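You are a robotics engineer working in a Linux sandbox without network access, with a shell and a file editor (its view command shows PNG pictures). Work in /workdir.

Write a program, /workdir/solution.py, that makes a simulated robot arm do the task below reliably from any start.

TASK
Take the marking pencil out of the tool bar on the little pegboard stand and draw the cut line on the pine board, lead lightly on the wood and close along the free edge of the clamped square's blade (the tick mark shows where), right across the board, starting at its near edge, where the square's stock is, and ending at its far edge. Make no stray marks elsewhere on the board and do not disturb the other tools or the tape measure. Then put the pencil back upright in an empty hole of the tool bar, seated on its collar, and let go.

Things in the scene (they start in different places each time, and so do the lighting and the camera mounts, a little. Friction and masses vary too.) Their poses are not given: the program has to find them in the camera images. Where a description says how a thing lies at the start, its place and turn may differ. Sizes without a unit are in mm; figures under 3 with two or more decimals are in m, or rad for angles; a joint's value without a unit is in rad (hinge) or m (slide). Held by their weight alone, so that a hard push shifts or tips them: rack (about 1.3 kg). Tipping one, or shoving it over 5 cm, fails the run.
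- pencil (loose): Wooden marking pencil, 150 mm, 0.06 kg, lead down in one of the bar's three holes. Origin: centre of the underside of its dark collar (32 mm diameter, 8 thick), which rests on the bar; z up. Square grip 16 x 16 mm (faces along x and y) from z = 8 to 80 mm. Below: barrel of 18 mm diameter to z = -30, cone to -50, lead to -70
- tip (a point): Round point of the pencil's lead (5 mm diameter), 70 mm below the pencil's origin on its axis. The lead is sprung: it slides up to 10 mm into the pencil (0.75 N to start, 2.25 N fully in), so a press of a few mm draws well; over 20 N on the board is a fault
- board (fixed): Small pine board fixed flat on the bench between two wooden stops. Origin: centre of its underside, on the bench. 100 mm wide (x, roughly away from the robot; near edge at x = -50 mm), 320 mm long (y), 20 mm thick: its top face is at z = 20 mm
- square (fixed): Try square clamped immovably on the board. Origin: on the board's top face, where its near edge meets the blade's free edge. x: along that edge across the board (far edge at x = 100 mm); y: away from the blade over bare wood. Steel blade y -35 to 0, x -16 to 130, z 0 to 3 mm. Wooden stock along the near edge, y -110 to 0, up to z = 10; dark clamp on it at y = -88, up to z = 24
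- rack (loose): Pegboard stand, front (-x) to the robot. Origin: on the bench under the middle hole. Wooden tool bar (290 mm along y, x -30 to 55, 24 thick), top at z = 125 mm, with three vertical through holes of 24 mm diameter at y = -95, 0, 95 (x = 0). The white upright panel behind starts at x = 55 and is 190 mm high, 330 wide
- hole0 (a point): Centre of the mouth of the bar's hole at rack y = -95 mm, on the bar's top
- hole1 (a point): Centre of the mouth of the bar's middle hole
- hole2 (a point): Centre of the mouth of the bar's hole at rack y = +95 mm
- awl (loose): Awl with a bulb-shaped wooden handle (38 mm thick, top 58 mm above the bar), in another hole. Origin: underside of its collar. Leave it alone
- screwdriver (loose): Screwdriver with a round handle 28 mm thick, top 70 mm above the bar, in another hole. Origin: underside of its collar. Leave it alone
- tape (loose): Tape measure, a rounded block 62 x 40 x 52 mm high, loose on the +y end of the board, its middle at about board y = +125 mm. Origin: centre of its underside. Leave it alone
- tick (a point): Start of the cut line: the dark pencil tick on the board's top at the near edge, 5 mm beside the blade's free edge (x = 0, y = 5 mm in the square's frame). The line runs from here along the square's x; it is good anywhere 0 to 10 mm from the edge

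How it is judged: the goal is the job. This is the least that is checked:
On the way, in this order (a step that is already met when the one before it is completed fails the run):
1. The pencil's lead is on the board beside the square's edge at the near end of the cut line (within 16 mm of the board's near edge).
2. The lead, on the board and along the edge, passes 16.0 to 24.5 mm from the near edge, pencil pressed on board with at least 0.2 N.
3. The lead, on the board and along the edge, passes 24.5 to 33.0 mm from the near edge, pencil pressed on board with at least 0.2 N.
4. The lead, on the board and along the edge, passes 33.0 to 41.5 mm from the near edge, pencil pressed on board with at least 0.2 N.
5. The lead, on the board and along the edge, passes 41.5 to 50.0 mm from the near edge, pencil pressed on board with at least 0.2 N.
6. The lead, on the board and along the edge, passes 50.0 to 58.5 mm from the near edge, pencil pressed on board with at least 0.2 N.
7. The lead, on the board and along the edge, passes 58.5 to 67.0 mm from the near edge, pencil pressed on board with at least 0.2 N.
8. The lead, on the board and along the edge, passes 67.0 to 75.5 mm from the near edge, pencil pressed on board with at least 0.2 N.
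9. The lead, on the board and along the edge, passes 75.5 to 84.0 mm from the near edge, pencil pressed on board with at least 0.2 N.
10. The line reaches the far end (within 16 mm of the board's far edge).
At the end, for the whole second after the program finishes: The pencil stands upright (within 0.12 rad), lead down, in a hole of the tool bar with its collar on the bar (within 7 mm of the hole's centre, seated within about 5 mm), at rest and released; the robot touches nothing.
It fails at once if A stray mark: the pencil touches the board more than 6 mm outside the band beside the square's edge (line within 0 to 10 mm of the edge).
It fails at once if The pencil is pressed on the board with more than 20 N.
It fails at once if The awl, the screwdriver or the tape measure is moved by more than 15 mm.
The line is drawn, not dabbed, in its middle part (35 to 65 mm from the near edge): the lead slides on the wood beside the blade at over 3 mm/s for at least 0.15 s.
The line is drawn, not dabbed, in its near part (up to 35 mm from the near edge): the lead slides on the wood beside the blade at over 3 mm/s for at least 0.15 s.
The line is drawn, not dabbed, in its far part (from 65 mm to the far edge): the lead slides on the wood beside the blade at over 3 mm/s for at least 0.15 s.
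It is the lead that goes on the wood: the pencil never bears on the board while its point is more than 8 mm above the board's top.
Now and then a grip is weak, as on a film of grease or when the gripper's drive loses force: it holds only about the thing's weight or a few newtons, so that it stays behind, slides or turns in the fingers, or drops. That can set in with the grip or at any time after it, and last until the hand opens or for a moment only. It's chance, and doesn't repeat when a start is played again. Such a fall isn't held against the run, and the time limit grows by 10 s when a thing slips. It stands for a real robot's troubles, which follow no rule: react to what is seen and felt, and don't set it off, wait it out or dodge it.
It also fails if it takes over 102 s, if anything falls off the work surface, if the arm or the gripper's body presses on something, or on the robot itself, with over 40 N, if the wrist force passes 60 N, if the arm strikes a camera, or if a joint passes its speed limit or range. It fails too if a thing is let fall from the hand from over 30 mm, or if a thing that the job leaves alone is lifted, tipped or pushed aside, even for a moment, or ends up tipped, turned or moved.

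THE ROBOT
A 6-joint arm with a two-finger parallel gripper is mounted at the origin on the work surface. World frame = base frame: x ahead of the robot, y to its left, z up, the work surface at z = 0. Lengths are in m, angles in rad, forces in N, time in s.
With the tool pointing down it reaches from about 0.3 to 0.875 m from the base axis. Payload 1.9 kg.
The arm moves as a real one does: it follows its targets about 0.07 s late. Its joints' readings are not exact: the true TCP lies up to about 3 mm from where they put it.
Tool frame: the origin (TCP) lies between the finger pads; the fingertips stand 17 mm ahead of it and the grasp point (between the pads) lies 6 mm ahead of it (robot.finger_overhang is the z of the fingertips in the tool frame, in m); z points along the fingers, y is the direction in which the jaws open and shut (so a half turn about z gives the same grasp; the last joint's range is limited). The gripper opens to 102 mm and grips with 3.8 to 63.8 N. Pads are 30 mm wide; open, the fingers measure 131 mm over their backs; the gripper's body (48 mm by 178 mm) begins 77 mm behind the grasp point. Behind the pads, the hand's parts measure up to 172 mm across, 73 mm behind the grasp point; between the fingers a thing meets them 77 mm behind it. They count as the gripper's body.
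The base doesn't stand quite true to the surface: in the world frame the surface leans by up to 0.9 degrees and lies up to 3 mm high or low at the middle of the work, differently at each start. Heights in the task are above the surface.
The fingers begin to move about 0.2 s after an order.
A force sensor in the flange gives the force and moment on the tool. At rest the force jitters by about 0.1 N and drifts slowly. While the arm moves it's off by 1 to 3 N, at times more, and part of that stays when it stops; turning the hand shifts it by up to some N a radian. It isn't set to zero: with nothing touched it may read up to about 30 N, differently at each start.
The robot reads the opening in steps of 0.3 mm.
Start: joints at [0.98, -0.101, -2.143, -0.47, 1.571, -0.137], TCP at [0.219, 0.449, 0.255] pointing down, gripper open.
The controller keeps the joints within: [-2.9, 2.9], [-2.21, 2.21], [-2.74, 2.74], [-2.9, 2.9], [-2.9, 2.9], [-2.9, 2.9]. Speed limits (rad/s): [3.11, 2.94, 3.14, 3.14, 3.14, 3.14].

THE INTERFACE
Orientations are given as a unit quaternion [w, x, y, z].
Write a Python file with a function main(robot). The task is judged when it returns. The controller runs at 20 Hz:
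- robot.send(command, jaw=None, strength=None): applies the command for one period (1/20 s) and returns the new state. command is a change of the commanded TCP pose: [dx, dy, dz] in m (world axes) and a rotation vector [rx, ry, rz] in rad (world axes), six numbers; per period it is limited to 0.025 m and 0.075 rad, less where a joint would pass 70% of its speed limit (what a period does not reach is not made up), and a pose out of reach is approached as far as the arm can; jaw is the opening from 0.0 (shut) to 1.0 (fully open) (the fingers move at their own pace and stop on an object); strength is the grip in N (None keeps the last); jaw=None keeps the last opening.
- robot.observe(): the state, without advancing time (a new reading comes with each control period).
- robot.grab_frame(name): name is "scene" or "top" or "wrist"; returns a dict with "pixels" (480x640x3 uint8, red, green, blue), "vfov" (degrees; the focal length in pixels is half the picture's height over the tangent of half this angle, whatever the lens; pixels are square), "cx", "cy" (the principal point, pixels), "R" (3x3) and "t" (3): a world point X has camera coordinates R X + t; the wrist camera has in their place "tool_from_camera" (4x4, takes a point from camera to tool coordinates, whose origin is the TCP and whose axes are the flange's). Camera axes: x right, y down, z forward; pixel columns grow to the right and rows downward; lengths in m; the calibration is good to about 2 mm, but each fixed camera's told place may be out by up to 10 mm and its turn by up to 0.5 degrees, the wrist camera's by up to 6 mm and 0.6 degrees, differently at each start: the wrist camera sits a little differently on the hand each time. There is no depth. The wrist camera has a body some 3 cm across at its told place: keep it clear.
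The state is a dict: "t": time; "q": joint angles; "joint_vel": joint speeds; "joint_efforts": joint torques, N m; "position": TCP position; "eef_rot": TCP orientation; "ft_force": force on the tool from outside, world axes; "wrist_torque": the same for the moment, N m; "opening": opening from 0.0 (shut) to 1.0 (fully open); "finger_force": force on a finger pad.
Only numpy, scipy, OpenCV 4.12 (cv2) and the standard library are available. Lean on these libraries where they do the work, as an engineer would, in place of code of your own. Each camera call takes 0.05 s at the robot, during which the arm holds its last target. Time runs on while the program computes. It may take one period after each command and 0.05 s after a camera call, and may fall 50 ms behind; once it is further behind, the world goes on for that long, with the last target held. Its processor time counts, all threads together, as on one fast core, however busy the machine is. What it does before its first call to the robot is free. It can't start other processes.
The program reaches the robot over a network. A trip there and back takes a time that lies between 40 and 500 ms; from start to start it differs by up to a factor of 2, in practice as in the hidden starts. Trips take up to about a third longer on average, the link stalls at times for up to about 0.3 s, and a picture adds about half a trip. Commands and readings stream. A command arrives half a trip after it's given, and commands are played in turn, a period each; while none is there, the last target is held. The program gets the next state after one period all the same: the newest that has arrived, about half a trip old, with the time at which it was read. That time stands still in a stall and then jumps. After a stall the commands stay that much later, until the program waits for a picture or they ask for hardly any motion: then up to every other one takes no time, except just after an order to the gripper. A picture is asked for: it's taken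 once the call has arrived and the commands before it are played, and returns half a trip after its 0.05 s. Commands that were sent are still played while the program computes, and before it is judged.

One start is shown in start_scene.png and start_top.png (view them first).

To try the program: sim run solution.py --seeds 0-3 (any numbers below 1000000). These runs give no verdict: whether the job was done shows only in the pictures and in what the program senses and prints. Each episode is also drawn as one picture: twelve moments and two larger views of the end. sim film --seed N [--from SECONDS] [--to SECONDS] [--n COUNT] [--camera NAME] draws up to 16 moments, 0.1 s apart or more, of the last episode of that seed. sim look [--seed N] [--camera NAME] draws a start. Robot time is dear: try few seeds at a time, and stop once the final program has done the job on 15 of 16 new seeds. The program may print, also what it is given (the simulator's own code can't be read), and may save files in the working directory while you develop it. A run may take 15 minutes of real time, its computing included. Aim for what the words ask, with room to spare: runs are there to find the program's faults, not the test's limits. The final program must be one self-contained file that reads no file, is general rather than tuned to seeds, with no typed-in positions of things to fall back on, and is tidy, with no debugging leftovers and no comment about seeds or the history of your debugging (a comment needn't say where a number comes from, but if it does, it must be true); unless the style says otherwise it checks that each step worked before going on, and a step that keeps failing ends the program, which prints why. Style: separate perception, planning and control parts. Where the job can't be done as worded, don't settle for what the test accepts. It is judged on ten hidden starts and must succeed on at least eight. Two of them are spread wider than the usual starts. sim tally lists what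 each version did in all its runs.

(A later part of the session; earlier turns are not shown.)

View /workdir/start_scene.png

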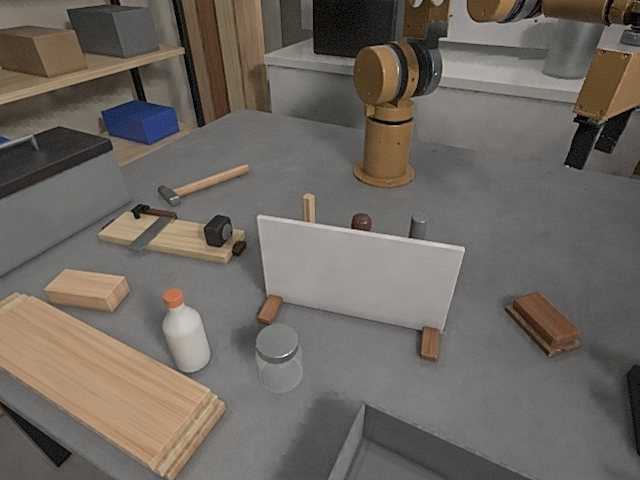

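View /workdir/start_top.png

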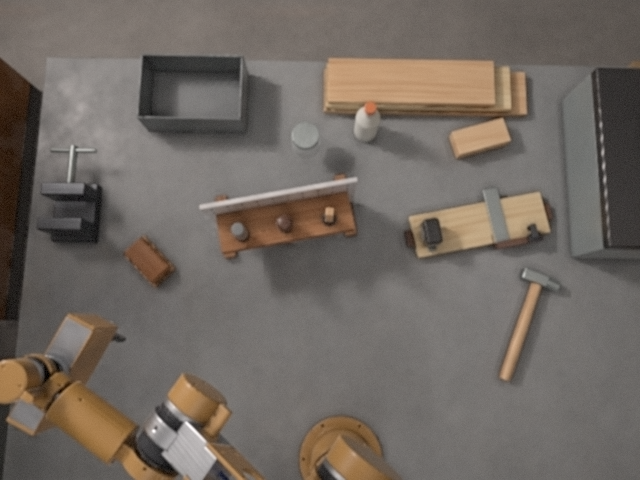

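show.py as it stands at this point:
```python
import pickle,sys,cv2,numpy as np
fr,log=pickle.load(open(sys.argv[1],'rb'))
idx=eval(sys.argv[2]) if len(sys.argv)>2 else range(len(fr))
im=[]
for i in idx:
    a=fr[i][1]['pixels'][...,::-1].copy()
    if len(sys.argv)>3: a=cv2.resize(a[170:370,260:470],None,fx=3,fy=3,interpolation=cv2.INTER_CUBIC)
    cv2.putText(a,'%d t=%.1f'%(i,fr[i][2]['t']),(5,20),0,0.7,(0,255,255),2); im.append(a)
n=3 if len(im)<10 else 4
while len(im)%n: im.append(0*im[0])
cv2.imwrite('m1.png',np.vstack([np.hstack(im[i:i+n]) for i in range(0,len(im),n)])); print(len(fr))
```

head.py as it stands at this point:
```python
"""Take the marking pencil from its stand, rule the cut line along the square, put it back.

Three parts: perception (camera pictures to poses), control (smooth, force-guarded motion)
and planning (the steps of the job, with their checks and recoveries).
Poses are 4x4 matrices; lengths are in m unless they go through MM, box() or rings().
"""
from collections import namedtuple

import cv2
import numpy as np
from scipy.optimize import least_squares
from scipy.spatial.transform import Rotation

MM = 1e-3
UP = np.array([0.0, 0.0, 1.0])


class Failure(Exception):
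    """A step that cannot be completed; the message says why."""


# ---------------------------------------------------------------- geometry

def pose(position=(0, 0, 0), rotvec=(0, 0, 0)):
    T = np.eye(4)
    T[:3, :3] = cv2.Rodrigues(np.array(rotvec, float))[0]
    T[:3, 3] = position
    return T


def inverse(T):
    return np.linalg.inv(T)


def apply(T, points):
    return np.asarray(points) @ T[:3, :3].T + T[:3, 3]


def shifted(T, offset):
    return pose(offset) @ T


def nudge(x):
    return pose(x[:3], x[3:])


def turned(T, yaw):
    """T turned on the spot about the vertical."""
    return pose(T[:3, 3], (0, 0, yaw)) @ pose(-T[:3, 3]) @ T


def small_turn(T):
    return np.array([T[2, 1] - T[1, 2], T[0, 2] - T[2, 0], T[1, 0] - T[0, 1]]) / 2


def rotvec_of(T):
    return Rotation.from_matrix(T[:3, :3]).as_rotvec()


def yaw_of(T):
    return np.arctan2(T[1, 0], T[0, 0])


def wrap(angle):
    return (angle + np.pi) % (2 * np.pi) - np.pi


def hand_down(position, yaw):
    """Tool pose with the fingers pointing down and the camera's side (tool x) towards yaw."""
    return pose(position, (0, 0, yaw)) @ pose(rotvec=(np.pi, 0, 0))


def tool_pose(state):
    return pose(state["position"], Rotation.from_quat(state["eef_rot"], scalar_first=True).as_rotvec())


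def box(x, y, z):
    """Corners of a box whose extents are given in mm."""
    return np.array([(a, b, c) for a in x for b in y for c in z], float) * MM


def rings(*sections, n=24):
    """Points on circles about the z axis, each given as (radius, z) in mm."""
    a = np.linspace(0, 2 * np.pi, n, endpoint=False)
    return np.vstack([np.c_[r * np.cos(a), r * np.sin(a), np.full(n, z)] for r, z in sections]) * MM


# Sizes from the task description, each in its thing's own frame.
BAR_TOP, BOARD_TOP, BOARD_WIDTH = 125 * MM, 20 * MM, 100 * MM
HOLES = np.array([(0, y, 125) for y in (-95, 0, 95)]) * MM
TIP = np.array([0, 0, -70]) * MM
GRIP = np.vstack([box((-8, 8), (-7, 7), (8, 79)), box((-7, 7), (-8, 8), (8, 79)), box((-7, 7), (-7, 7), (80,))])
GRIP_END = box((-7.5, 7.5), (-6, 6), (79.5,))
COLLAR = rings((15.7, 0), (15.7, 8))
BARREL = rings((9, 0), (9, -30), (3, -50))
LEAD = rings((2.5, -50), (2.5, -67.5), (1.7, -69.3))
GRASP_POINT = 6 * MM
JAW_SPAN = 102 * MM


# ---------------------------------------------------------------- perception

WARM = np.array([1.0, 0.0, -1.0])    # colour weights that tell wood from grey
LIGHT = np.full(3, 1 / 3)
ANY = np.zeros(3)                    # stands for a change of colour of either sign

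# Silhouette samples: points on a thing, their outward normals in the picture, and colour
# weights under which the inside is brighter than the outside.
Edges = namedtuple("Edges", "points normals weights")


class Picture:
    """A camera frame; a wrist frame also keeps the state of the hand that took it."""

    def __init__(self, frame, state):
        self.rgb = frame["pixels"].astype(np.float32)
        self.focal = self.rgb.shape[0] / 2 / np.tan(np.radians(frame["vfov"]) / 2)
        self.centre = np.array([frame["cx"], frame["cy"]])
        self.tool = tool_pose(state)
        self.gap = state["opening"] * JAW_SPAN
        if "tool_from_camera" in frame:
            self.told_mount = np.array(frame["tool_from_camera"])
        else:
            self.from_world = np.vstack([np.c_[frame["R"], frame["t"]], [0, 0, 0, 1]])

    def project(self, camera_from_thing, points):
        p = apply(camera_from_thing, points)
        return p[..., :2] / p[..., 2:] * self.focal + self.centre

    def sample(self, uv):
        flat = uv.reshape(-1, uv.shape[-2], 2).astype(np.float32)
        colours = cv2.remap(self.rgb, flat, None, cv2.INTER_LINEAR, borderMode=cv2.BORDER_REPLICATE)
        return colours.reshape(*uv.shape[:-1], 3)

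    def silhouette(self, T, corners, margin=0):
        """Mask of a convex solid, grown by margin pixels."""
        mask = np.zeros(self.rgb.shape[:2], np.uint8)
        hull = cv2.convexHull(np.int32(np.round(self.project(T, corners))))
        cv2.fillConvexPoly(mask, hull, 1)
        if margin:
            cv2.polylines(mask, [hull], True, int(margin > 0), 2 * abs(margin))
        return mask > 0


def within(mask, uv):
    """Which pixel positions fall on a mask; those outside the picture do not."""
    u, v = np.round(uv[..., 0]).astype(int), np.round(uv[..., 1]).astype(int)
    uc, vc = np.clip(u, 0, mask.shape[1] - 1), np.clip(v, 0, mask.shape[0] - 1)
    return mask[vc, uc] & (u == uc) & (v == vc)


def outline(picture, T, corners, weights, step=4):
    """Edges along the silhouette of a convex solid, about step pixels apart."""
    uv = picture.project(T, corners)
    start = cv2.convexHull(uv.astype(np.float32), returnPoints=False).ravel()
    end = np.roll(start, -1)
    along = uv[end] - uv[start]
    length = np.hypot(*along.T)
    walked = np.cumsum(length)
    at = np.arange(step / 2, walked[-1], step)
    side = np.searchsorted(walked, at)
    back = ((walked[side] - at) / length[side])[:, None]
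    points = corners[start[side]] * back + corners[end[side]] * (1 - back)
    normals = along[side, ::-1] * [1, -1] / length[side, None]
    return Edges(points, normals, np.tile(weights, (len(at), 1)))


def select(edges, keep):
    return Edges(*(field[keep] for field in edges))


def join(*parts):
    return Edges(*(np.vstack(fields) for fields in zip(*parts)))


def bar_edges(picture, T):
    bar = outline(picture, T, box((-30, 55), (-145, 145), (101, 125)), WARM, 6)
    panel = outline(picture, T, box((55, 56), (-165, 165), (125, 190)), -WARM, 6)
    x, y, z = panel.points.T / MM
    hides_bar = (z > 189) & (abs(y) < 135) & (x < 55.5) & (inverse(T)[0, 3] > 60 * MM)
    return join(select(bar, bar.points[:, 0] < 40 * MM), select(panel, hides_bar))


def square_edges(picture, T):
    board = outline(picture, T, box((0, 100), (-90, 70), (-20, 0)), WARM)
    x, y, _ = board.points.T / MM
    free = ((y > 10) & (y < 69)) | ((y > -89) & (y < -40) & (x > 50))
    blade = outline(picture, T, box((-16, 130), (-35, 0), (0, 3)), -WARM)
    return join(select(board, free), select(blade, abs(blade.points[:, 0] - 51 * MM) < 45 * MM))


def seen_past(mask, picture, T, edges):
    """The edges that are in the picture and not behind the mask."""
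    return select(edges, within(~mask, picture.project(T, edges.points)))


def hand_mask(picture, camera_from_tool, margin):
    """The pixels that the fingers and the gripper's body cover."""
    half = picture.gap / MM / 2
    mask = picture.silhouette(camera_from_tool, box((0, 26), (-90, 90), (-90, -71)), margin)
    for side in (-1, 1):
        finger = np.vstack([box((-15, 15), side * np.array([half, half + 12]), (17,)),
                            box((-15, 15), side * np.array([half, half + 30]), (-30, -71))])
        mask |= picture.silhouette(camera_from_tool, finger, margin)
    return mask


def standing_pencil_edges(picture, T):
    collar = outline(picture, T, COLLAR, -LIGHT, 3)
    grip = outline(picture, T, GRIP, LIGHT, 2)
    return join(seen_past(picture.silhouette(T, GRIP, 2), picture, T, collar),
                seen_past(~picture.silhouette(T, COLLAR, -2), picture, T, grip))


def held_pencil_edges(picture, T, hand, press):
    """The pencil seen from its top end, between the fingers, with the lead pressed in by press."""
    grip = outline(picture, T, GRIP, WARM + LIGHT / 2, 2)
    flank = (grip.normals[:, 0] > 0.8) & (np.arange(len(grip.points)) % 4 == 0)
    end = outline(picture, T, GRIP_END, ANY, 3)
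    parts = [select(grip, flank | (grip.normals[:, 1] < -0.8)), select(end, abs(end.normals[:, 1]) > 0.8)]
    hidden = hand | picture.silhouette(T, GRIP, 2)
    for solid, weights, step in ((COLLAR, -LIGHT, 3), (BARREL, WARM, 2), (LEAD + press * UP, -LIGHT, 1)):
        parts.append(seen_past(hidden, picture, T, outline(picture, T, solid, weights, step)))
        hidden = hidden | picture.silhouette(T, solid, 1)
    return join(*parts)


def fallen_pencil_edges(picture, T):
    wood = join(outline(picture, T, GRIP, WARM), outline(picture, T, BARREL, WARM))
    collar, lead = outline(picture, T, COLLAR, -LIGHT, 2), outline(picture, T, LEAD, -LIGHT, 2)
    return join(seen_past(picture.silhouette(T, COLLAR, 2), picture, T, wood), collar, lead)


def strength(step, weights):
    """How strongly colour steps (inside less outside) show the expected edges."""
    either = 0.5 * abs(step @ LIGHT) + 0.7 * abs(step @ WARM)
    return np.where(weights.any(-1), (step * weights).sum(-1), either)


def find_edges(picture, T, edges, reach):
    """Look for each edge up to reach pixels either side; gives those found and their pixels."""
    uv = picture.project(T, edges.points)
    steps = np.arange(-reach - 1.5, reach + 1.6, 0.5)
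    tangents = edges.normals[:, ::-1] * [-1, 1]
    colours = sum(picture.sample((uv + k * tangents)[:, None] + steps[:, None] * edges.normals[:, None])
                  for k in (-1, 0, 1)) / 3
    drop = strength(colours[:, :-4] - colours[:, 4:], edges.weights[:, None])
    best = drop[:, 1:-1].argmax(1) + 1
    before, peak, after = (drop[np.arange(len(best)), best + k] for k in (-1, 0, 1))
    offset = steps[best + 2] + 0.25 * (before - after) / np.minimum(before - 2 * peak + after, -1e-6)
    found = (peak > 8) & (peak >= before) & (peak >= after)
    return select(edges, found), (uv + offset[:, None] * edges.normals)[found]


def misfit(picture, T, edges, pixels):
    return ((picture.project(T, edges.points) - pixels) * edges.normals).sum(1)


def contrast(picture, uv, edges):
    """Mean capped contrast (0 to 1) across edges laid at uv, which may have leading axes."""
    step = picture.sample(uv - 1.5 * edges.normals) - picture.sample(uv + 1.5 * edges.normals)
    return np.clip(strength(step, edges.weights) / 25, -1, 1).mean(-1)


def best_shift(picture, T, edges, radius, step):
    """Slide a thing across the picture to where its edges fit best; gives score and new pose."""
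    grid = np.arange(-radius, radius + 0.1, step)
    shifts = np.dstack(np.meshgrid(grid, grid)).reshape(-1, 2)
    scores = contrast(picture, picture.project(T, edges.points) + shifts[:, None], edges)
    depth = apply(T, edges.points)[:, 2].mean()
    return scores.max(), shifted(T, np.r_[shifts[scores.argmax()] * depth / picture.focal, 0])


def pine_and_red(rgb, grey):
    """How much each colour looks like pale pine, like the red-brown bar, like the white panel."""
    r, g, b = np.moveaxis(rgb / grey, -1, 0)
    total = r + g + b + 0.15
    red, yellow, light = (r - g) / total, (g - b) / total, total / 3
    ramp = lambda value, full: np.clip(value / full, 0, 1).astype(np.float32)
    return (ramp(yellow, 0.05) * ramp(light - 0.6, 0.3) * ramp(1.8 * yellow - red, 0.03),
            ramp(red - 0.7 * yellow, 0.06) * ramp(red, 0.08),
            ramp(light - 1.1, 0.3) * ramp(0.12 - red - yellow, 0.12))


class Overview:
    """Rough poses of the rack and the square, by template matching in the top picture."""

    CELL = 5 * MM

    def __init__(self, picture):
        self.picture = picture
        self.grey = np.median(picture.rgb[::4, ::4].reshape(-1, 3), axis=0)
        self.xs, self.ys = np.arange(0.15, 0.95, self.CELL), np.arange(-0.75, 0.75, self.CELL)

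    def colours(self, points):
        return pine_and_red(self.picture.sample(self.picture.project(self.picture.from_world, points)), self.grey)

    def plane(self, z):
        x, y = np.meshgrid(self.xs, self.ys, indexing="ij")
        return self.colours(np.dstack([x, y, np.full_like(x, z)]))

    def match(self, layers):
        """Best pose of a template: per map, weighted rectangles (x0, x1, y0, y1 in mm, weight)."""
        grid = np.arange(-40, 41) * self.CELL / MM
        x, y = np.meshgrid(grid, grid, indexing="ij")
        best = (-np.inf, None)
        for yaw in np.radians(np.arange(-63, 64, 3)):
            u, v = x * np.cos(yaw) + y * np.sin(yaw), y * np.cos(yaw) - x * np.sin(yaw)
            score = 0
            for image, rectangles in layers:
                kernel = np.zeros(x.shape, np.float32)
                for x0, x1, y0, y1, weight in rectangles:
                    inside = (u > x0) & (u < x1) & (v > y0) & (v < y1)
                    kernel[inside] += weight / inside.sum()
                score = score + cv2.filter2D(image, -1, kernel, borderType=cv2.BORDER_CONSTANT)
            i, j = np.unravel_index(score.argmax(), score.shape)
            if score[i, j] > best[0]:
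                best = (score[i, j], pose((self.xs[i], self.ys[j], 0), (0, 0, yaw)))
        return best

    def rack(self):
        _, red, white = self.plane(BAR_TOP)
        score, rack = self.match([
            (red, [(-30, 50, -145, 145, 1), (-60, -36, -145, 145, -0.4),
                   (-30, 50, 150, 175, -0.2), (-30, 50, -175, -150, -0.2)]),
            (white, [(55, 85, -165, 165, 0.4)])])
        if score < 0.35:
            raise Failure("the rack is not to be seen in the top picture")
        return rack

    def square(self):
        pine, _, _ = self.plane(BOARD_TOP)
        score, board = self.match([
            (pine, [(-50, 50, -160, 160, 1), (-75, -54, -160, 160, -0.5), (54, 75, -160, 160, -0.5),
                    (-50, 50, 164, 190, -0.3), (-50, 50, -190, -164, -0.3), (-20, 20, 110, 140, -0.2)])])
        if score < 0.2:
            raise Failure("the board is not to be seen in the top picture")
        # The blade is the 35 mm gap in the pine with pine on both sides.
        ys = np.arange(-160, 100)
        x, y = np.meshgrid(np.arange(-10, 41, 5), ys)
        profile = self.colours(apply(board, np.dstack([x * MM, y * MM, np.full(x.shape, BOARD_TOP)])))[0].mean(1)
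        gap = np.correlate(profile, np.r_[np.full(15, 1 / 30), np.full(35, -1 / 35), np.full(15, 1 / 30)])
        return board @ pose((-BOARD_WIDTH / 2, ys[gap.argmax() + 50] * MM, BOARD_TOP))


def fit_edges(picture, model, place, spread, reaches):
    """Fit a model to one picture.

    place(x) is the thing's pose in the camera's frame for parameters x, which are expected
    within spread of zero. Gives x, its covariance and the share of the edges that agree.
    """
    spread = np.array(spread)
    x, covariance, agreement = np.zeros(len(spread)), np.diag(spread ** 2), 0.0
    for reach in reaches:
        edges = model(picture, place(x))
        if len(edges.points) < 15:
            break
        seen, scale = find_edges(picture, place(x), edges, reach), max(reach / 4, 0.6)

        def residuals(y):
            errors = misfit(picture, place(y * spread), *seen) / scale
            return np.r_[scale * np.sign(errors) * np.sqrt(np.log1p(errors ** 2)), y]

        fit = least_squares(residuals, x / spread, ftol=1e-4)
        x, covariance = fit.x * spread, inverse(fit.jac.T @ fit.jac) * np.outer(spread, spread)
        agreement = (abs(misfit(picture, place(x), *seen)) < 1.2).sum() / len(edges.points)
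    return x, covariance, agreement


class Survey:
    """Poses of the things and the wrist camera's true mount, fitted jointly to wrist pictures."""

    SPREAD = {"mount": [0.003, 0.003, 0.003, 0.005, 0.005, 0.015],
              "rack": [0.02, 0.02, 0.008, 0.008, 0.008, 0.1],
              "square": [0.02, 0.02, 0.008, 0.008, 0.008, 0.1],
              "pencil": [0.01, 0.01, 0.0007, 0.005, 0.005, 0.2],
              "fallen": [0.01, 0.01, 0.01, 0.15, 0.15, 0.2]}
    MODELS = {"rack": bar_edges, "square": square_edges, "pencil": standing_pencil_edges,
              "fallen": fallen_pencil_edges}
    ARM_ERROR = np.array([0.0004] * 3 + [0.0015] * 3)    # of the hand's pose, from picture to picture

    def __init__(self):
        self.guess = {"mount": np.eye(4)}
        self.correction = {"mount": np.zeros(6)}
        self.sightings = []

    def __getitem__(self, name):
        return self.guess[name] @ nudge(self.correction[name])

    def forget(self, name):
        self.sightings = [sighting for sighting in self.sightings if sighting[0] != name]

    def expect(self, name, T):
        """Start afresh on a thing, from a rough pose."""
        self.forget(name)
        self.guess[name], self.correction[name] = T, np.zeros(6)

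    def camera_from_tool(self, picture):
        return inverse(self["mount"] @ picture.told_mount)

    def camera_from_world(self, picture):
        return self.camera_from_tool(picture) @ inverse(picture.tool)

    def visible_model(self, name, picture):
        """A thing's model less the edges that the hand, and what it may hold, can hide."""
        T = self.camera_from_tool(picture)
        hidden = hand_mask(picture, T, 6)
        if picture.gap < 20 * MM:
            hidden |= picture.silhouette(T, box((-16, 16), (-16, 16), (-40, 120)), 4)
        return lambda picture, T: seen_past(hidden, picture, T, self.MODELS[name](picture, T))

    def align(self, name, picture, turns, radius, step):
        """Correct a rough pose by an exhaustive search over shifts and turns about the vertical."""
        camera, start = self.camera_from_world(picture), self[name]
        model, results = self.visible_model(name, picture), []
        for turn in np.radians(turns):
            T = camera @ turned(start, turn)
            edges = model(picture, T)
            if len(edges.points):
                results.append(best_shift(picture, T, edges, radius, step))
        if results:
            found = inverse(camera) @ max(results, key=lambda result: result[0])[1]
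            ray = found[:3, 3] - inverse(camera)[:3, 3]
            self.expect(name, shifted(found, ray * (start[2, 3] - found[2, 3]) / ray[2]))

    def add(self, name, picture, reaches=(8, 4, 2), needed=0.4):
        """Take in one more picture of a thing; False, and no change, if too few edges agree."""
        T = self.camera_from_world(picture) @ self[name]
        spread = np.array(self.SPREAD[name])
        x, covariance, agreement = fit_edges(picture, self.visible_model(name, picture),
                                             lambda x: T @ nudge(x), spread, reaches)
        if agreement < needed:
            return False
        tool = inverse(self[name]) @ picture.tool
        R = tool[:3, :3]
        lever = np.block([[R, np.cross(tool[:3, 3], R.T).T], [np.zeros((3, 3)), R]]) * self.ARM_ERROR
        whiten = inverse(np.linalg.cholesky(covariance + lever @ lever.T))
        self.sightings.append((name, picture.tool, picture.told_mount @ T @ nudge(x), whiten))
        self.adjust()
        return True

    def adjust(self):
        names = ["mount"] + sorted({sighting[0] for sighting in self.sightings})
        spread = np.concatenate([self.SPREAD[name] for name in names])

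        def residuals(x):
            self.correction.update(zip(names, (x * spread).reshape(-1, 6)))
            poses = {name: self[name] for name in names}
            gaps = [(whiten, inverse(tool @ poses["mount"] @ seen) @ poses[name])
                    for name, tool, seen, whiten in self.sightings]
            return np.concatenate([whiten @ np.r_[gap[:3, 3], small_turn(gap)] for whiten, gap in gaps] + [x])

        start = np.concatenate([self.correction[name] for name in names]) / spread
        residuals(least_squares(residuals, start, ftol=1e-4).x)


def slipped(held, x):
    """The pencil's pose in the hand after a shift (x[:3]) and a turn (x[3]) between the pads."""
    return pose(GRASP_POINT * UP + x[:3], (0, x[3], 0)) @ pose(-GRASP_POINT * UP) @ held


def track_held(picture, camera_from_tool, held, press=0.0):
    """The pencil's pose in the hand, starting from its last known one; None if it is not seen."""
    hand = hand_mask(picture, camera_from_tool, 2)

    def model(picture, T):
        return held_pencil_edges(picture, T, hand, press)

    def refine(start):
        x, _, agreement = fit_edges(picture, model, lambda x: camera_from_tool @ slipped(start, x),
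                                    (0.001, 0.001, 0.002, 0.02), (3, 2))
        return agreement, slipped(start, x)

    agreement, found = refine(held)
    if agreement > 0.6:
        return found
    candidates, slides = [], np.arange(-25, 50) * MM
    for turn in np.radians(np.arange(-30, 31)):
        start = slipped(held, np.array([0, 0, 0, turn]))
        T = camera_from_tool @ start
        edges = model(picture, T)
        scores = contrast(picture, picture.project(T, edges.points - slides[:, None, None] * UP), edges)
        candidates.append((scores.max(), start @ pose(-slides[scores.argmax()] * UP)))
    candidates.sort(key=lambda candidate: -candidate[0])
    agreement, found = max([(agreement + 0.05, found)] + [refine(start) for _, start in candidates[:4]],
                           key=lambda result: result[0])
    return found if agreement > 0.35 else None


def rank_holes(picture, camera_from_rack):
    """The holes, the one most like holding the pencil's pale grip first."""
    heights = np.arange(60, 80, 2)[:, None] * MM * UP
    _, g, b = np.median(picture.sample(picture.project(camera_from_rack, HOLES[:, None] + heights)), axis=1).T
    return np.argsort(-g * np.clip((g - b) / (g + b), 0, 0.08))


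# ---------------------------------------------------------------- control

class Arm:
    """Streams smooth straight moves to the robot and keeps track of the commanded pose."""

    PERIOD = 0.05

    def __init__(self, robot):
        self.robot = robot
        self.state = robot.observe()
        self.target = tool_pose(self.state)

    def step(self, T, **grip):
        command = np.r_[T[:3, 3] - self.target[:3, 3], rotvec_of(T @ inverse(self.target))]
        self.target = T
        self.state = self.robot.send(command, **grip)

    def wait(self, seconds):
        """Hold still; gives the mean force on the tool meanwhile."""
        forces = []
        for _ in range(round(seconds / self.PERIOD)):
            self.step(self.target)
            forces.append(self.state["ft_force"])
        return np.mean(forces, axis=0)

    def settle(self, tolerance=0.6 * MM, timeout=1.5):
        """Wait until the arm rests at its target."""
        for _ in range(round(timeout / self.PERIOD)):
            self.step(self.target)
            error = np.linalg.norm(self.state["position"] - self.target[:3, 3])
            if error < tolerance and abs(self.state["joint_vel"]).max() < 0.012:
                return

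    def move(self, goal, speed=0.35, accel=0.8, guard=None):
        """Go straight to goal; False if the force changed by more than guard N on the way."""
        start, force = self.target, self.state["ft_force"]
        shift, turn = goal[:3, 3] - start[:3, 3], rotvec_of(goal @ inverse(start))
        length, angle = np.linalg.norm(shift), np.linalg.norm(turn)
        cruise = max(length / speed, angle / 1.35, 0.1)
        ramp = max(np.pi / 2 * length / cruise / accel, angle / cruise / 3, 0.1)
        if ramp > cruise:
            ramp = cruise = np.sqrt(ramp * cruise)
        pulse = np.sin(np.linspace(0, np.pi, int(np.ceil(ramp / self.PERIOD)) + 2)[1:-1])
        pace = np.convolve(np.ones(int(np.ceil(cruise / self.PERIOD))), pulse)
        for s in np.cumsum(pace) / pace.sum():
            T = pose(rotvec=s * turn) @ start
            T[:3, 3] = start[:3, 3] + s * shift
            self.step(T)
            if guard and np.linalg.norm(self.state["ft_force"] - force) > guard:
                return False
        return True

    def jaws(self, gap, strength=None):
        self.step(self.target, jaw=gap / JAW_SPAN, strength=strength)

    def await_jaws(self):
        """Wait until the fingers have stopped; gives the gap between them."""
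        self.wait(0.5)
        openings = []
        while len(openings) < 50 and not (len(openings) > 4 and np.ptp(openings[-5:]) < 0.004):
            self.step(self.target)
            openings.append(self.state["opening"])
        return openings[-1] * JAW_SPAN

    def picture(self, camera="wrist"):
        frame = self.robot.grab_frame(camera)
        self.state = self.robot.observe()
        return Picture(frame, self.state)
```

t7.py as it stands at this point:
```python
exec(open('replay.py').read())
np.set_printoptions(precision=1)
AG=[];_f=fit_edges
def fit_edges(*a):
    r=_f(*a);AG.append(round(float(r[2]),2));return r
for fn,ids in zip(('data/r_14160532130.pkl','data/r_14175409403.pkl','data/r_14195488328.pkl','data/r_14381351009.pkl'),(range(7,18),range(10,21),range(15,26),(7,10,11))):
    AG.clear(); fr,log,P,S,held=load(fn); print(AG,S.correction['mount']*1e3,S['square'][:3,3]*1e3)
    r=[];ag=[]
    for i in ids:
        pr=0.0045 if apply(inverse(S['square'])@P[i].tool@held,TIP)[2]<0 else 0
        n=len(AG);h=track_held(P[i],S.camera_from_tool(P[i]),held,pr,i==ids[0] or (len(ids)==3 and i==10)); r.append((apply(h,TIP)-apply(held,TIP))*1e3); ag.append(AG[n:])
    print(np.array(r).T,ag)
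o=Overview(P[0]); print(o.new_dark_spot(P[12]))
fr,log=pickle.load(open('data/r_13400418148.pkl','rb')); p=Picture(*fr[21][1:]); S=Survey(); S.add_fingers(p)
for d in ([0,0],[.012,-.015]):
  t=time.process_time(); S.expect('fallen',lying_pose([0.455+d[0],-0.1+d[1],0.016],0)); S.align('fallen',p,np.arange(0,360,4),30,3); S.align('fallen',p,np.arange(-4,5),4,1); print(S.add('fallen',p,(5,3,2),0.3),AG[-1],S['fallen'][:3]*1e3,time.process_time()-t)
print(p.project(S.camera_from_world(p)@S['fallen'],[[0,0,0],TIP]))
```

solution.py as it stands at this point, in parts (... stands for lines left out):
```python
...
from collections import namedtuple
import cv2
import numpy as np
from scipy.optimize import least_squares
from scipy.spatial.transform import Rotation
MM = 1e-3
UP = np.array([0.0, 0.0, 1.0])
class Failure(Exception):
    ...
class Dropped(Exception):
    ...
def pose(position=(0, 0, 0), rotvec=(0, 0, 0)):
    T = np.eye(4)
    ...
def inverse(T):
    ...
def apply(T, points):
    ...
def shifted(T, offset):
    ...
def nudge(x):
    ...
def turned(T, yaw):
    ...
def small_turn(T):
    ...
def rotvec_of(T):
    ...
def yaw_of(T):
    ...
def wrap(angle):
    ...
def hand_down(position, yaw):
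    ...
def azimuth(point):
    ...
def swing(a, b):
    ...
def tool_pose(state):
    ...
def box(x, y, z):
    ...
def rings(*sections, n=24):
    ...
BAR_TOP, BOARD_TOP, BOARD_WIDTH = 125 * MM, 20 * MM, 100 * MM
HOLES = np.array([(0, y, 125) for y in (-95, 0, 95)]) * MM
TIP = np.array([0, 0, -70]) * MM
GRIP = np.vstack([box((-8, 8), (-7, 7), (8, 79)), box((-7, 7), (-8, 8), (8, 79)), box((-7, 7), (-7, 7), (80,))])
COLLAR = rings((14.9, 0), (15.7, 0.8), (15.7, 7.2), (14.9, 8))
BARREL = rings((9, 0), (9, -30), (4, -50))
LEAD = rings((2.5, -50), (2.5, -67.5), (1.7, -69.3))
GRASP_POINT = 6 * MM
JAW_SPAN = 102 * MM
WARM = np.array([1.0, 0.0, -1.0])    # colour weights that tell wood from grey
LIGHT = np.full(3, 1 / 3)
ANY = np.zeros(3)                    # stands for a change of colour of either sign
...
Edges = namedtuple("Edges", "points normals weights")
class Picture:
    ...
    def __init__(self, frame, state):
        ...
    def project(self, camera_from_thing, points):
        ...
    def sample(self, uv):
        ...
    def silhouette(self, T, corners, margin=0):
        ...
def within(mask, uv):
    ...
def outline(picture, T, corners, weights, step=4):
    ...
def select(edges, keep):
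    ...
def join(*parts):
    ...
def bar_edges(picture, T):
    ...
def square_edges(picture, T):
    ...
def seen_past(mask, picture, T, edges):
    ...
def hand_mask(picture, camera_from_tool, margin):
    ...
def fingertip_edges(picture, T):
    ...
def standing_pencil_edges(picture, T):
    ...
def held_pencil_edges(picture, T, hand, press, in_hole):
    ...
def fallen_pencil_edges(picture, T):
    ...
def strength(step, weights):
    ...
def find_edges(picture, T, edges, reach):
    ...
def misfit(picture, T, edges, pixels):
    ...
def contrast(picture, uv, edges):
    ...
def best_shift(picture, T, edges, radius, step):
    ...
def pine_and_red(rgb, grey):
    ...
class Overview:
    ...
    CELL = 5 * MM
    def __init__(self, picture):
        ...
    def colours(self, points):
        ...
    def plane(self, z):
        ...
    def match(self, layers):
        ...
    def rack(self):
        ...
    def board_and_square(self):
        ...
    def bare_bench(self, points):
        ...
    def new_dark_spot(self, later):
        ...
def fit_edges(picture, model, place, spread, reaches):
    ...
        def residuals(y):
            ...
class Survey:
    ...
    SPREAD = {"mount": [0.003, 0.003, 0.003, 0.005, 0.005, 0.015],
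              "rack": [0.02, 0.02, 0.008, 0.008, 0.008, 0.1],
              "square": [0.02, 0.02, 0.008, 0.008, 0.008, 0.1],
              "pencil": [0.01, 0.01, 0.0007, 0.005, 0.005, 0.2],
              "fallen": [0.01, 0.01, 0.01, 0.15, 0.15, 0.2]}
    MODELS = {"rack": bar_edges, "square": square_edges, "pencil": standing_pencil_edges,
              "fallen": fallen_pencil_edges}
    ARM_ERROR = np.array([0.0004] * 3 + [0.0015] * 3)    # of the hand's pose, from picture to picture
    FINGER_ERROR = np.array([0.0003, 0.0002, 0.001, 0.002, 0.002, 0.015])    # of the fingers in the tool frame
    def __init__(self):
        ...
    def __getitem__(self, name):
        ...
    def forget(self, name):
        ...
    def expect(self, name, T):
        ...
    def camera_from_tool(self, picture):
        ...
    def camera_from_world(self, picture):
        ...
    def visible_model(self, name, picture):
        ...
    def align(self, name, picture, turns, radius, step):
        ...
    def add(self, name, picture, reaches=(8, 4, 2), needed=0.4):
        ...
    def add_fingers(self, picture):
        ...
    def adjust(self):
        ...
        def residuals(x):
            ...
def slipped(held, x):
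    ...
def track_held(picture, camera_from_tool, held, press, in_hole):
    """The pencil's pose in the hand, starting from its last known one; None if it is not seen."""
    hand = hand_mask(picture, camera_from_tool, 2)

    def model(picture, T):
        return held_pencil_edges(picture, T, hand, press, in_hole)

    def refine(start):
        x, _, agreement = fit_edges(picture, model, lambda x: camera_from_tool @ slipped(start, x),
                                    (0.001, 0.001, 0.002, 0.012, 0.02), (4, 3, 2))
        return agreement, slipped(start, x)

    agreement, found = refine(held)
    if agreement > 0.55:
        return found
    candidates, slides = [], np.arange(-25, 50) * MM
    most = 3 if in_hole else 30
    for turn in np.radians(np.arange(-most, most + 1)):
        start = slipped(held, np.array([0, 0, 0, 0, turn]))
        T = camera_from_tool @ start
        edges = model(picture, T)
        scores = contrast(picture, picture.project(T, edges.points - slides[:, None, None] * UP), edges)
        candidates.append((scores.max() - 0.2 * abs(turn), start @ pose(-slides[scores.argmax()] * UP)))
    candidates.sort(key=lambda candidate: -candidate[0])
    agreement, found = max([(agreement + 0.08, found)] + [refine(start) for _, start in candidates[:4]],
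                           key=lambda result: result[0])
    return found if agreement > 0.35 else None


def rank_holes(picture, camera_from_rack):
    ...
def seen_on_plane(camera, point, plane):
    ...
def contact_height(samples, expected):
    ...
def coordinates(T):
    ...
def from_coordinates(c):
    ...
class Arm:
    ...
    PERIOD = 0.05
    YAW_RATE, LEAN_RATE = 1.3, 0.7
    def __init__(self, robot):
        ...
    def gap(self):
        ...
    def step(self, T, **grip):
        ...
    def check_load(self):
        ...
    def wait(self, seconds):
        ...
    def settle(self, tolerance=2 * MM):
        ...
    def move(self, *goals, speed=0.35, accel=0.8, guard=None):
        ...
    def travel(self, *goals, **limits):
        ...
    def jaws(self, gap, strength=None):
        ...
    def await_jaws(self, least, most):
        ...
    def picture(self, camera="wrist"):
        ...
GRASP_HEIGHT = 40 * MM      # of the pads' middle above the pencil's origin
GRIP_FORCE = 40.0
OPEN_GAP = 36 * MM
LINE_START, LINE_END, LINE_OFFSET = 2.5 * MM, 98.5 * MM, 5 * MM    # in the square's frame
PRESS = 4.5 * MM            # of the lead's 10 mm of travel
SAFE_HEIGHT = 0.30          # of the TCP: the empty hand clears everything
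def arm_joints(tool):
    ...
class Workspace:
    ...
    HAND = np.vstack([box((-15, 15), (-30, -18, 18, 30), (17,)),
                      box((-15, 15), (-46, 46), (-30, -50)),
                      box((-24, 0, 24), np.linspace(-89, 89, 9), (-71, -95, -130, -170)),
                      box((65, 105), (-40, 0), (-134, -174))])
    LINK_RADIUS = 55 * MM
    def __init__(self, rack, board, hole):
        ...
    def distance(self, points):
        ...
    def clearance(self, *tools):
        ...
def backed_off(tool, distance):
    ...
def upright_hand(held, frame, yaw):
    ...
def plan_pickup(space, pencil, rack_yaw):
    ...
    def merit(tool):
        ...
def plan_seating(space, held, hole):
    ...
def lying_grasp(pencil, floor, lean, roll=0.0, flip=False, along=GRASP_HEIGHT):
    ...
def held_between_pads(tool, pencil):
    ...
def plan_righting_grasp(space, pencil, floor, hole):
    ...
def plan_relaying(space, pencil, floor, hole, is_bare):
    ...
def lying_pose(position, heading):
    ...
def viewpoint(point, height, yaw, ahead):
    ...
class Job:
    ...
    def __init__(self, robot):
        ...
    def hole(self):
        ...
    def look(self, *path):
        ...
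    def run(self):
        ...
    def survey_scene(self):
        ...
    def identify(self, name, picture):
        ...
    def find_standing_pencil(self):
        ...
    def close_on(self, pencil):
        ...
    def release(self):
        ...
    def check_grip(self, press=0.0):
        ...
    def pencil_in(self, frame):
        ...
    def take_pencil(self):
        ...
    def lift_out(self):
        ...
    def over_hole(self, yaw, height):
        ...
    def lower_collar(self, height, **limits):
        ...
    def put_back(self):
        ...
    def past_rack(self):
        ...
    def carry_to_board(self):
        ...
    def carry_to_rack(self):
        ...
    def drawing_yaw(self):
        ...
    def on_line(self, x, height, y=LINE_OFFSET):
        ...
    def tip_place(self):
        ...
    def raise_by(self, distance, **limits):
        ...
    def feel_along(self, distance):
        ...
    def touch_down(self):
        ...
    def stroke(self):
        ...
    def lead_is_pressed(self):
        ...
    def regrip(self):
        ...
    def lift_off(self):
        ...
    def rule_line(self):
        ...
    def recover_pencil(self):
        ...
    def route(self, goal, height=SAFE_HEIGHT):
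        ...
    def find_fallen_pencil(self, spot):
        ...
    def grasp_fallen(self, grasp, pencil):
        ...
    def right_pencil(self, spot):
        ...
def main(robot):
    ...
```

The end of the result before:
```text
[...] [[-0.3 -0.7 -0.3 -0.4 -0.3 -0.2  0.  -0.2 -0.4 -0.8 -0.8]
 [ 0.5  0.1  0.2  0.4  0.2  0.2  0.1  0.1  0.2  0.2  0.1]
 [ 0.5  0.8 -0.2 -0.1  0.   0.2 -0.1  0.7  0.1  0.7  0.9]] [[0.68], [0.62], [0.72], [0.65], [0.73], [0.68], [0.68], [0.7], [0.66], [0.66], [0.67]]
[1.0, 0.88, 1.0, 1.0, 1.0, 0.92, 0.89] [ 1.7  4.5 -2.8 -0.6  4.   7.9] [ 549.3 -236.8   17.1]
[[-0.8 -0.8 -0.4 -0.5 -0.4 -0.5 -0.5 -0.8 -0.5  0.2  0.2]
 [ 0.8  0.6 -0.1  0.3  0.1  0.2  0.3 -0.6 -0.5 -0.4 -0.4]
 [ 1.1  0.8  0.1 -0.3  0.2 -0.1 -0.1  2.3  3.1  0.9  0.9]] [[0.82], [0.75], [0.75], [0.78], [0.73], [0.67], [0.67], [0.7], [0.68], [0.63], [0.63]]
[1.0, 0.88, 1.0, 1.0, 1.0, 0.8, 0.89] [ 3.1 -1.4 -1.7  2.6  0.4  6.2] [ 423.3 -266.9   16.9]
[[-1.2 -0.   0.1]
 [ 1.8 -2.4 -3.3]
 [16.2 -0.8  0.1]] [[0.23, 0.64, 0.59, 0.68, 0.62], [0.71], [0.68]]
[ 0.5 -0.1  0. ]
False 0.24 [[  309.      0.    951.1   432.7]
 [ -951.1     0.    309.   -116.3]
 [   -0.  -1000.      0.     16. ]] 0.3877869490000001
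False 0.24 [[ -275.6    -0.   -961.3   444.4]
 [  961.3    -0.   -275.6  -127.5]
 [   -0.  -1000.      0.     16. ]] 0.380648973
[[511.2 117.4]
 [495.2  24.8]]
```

```bash
cd /workdir; python3 - <<'E'
s=open('solution.py').read()
def rep(a,b):
    global s
    assert s.count(a)==1,(s.count(a),a); s=s.replace(a,b)
rep('''    if agreement > 0.55:
        return found
''','')
rep("most = 3 if in_hole else 30","most = 3 if in_hole or agreement > 0.6 else 30")
rep("agreement + 0.08","agreement + 0.05"); rep("candidates[:4]","candidates[:3]")
open('solution.py','w').write(s)
E
sed -i 's/0.455+d\[0\],-0.1+d\[1\]/0.43+d[0],-0.098+d[1]/; s/print(np.array(r).T,ag)/print(np.array(r).T,[(a[0],max(a[1:])) for a in ag])/' t7.py;  OMP_NUM_THREADS=1 python3 t7.py
```

```text
[1.0, 0.82, 1.0, 1.0, 0.92, 0.91, 0.91] [-0.1  2.5  1.   2.5  4.1  2.5] [ 409.3 -105.4   19.3]
[[ 0.1 -0.4  0.1  0.1  0.3  0.7  0.4  0.4  0.2 -0.4 -0.2]
 [ 1.   0.4  0.2  0.2 -0.1  0.1  0.2  0.2 -0.   0.5  0.3]
 [ 0.6  0.2 -0.2 -0.2  0.3 -0.4  0.2  0.3 -0.  -0.4  0.6]] [(0.74, 0.74), (0.61, 0.63), (0.79, 0.81), (0.77, 0.78), (0.76, 0.77), (0.65, 0.68), (0.74, 0.74), (0.72, 0.75), (0.68, 0.7), (0.63, 0.64), (0.66, 0.66)]
[1.0, 0.83, 1.0, 1.0, 0.99, 0.88, 0.97] [-2.  -1.9  1.   1.2  2.2  8.3] [ 619.3 -148.1   16.8]
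[[-0.3 -0.7 -0.3 -0.4 -0.3 -0.2  0.  -0.2 -0.4 -0.8 -0.8]
 [ 0.5  0.1  0.2  0.4  0.2  0.2  0.1  0.1  0.2  0.2  0.1]
 [ 0.5  0.8 -0.2 -0.1  0.   0.2 -0.1  0.7  0.1  0.7  0.9]] [(0.68, 0.68), (0.62, 0.62), (0.72, 0.73), (0.65, 0.68), (0.73, 0.73), (0.68, 0.68), (0.68, 0.69), (0.7, 0.7), (0.66, 0.66), (0.66, 0.66), (0.67, 0.67)]
[1.0, 0.88, 1.0, 1.0, 1.0, 0.92, 0.89] [ 1.7  4.5 -2.8 -0.6  4.   7.9] [ 549.3 -236.8   17.1]
[[-0.8 -0.8 -0.4 -0.5 -0.4 -0.5 -0.5 -0.8 -0.5 -0.9 -0.8]
 [ 0.8  0.6 -0.1  0.3  0.1  0.2  0.3 -0.6 -0.5 -0.3 -0.4]
 [ 1.1  0.8  0.1 -0.3  0.2 -0.1 -0.1  2.3  3.1  4.3  4.2]] [(0.82, 0.84), (0.75, 0.75), (0.75, 0.77), (0.78, 0.8), (0.73, 0.75), (0.67, 0.67), (0.67, 0.68), (0.7, 0.69), (0.68, 0.71), (0.63, 0.73), (0.63, 0.72)]
[1.0, 0.88, 1.0, 1.0, 1.0, 0.8, 0.89] [ 3.1 -1.4 -1.7  2.6  0.4  6.2] [ 423.3 -266.9   16.9]
[[-1.2 -0.   0.1]
 [ 1.8 -2.4 -3.3]
 [16.2 -0.8  0.1]] [(0.23, 0.68), (0.71, 0.71), (0.68, 0.68)]
[ 0.5 -0.1  0. ]
True 0.92 [[-961.5 -108.9  252.5  418.8]
 [-262.3   87.8 -961.  -100.4]
 [  82.4 -990.2 -113.    10. ]] 0.3912574719999995
True 0.92 [[-961.1 -111.9  252.4  418.8]
 [-262.4   86.5 -961.1 -100.3]
 [  85.7 -989.9 -112.5   10.1]] 0.39042192000000053
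[[471.7 149.5]
 [389.6 172.8]]
```

```bash
cd /workdir; cat > mk.sh <<'E'
(cat solution.py dbg.py; echo "FAULTS=$1"; cat inj.py rec.py) > dev.py
E
sh mk.sh "[('carry_to_board',1,18,'drop')]"; sim run dev.py --seeds 11-12
```

```text
seed 11: ran (41.09 s, 2.02 s of it while the program computed)
  peaks (forces smoothed over 0.04 s; joint_speed as a share of its limit): {'wrist_N': 1.41, 'joint_speed': 0.36}
  printed:
      9.2 find_standing_pencil (True, 2, array([0.5, 0.5, 0.1]), array([ 3.1, -1.4, -1.8,  3. , -0.4,  5.5]), [1.0, 0.79]) 
      9.2 survey_scene  
     13.5 check_grip (array([ -0.2,   0.9, 117.2]), 40) [0.78, 0.81, 0.78, 0.83]
     15.2 check_grip (array([ -0.1,   0.6, 117.7]), 40) [0.66, 0.66, 0.68, 0.65]
     15.2 take_pencil  
       INJECT 16.1583 0.2941176470588235
       INJECT 16.5583 0.0
    The pencil has dropped from the hand.
     23.8 find_standing_pencil (False, 2, array([ 0.9, -2.5, -0. ]), array([ 3.1, -1.4, -1.9,  2.2,  0. ,  6.1]), [1.0, 0.18]) 
     25.9 find_fallen_pencil None 
     30.5 find_standing_pencil (False, 2, array([-1.5, -2.5, -0. ]), array([ 3.1, -1.4, -1.9,  2.2,  0. ,  6.3]), [1.0, 0.16]) 
     32.6 find_fallen_pencil None 
     37.1 find_standing_pencil (False, 2, array([ 2.4, -1.5, -0. ]), array([ 3.1, -1.4, -1.9,  2.3,  0. ,  6.5]), [1.0, 0.25]) 
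     39.2 find_fallen_pencil None 
    Stopped: the dropped pencil cannot be recovered.
    saved data/r_14635883301.pkl
seed 12: ran (55.99 s, 2.3 s of it while the program computed)
  peaks (forces smoothed over 0.04 s; joint_speed as a share of its limit): {'wrist_N': 9.71, 'joint_speed': 0.39}
  printed:
      9.4 find_standing_pencil (True, 0, array([0.3, 0.2, 0.1]), array([-0.2, -0.1,  0.9, -0.5, -0.5,  4.1]), [1.0, 0.81]) 
      9.4 survey_scene  
    The gripper has lost force.
     13.6 check_grip (array([ -0.2,  -2. , 117.8]), 13) [0.72, 0.69, 0.72, 0.42]
     16.5 put_back  
     17.8 find_standing_pencil (True, 0, array([1.2, 3. , 0.2]), array([-0.3, -0.2,  1. , -0. , -0.6,  4.1]), [1.0, 0.8]) 
    The pencil has slipped: its point moved 16 mm.
    The gripper has lost force.
     22.1 check_grip (array([ -0.1,  -1.6, 132.7]), 3) [0.37, 0.71, 0.56, 0.54]
     24.9 put_back  
     26.2 find_standing_pencil (True, 0, array([1.1, 4.7, 0.2]), array([-0.7, -0.4,  1. ,  1. , -0.1,  5. ]), [1.0, 0.77]) 
     30.4 check_grip (array([  2.3,  -2.5, 117.5]), 40) [0.71, 0.73, 0.4, 0.73]
     32.0 check_grip (array([  2.2,  -1.7, 117.8]), 40) [0.69, 0.69, 0.7, 0.44]
     32.0 take_pencil  
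       INJECT 33.0083 0.2941176470588235
       INJECT 33.4083 0.0
    The pencil has dropped from the hand.
     41.8 find_fallen_pencil None 
     47.9 find_fallen_pencil None 
     54.1 find_fallen_pencil None 
    Stopped: the dropped pencil cannot be recovered.
    saved data/r_14659309283.pkl
seed 11 drawn, picture: /workdir/pics/film_11_11.png
seed 12 drawn, picture: /workdir/pics/film_11_12.png
2 run
```

```bash
cd /workdir; python3 show.py data/r_14635883301.pkl "[0,8,10]"; cp m1.png m2.png; python3 show.py data/r_14659309283.pkl "[4,5,6,7,8,9,10,11,12,0,14,15]"; python3 -c "
import cv2,numpy as np
a=cv2.imread('m1.png');b=cv2.imread('m2.png');cv2.imwrite('m1.png',np.vstack([a,cv2.copyMakeBorder(b,0,0,0,640,0)]))"
```

View /workdir/m1.png

```text
17
20
```

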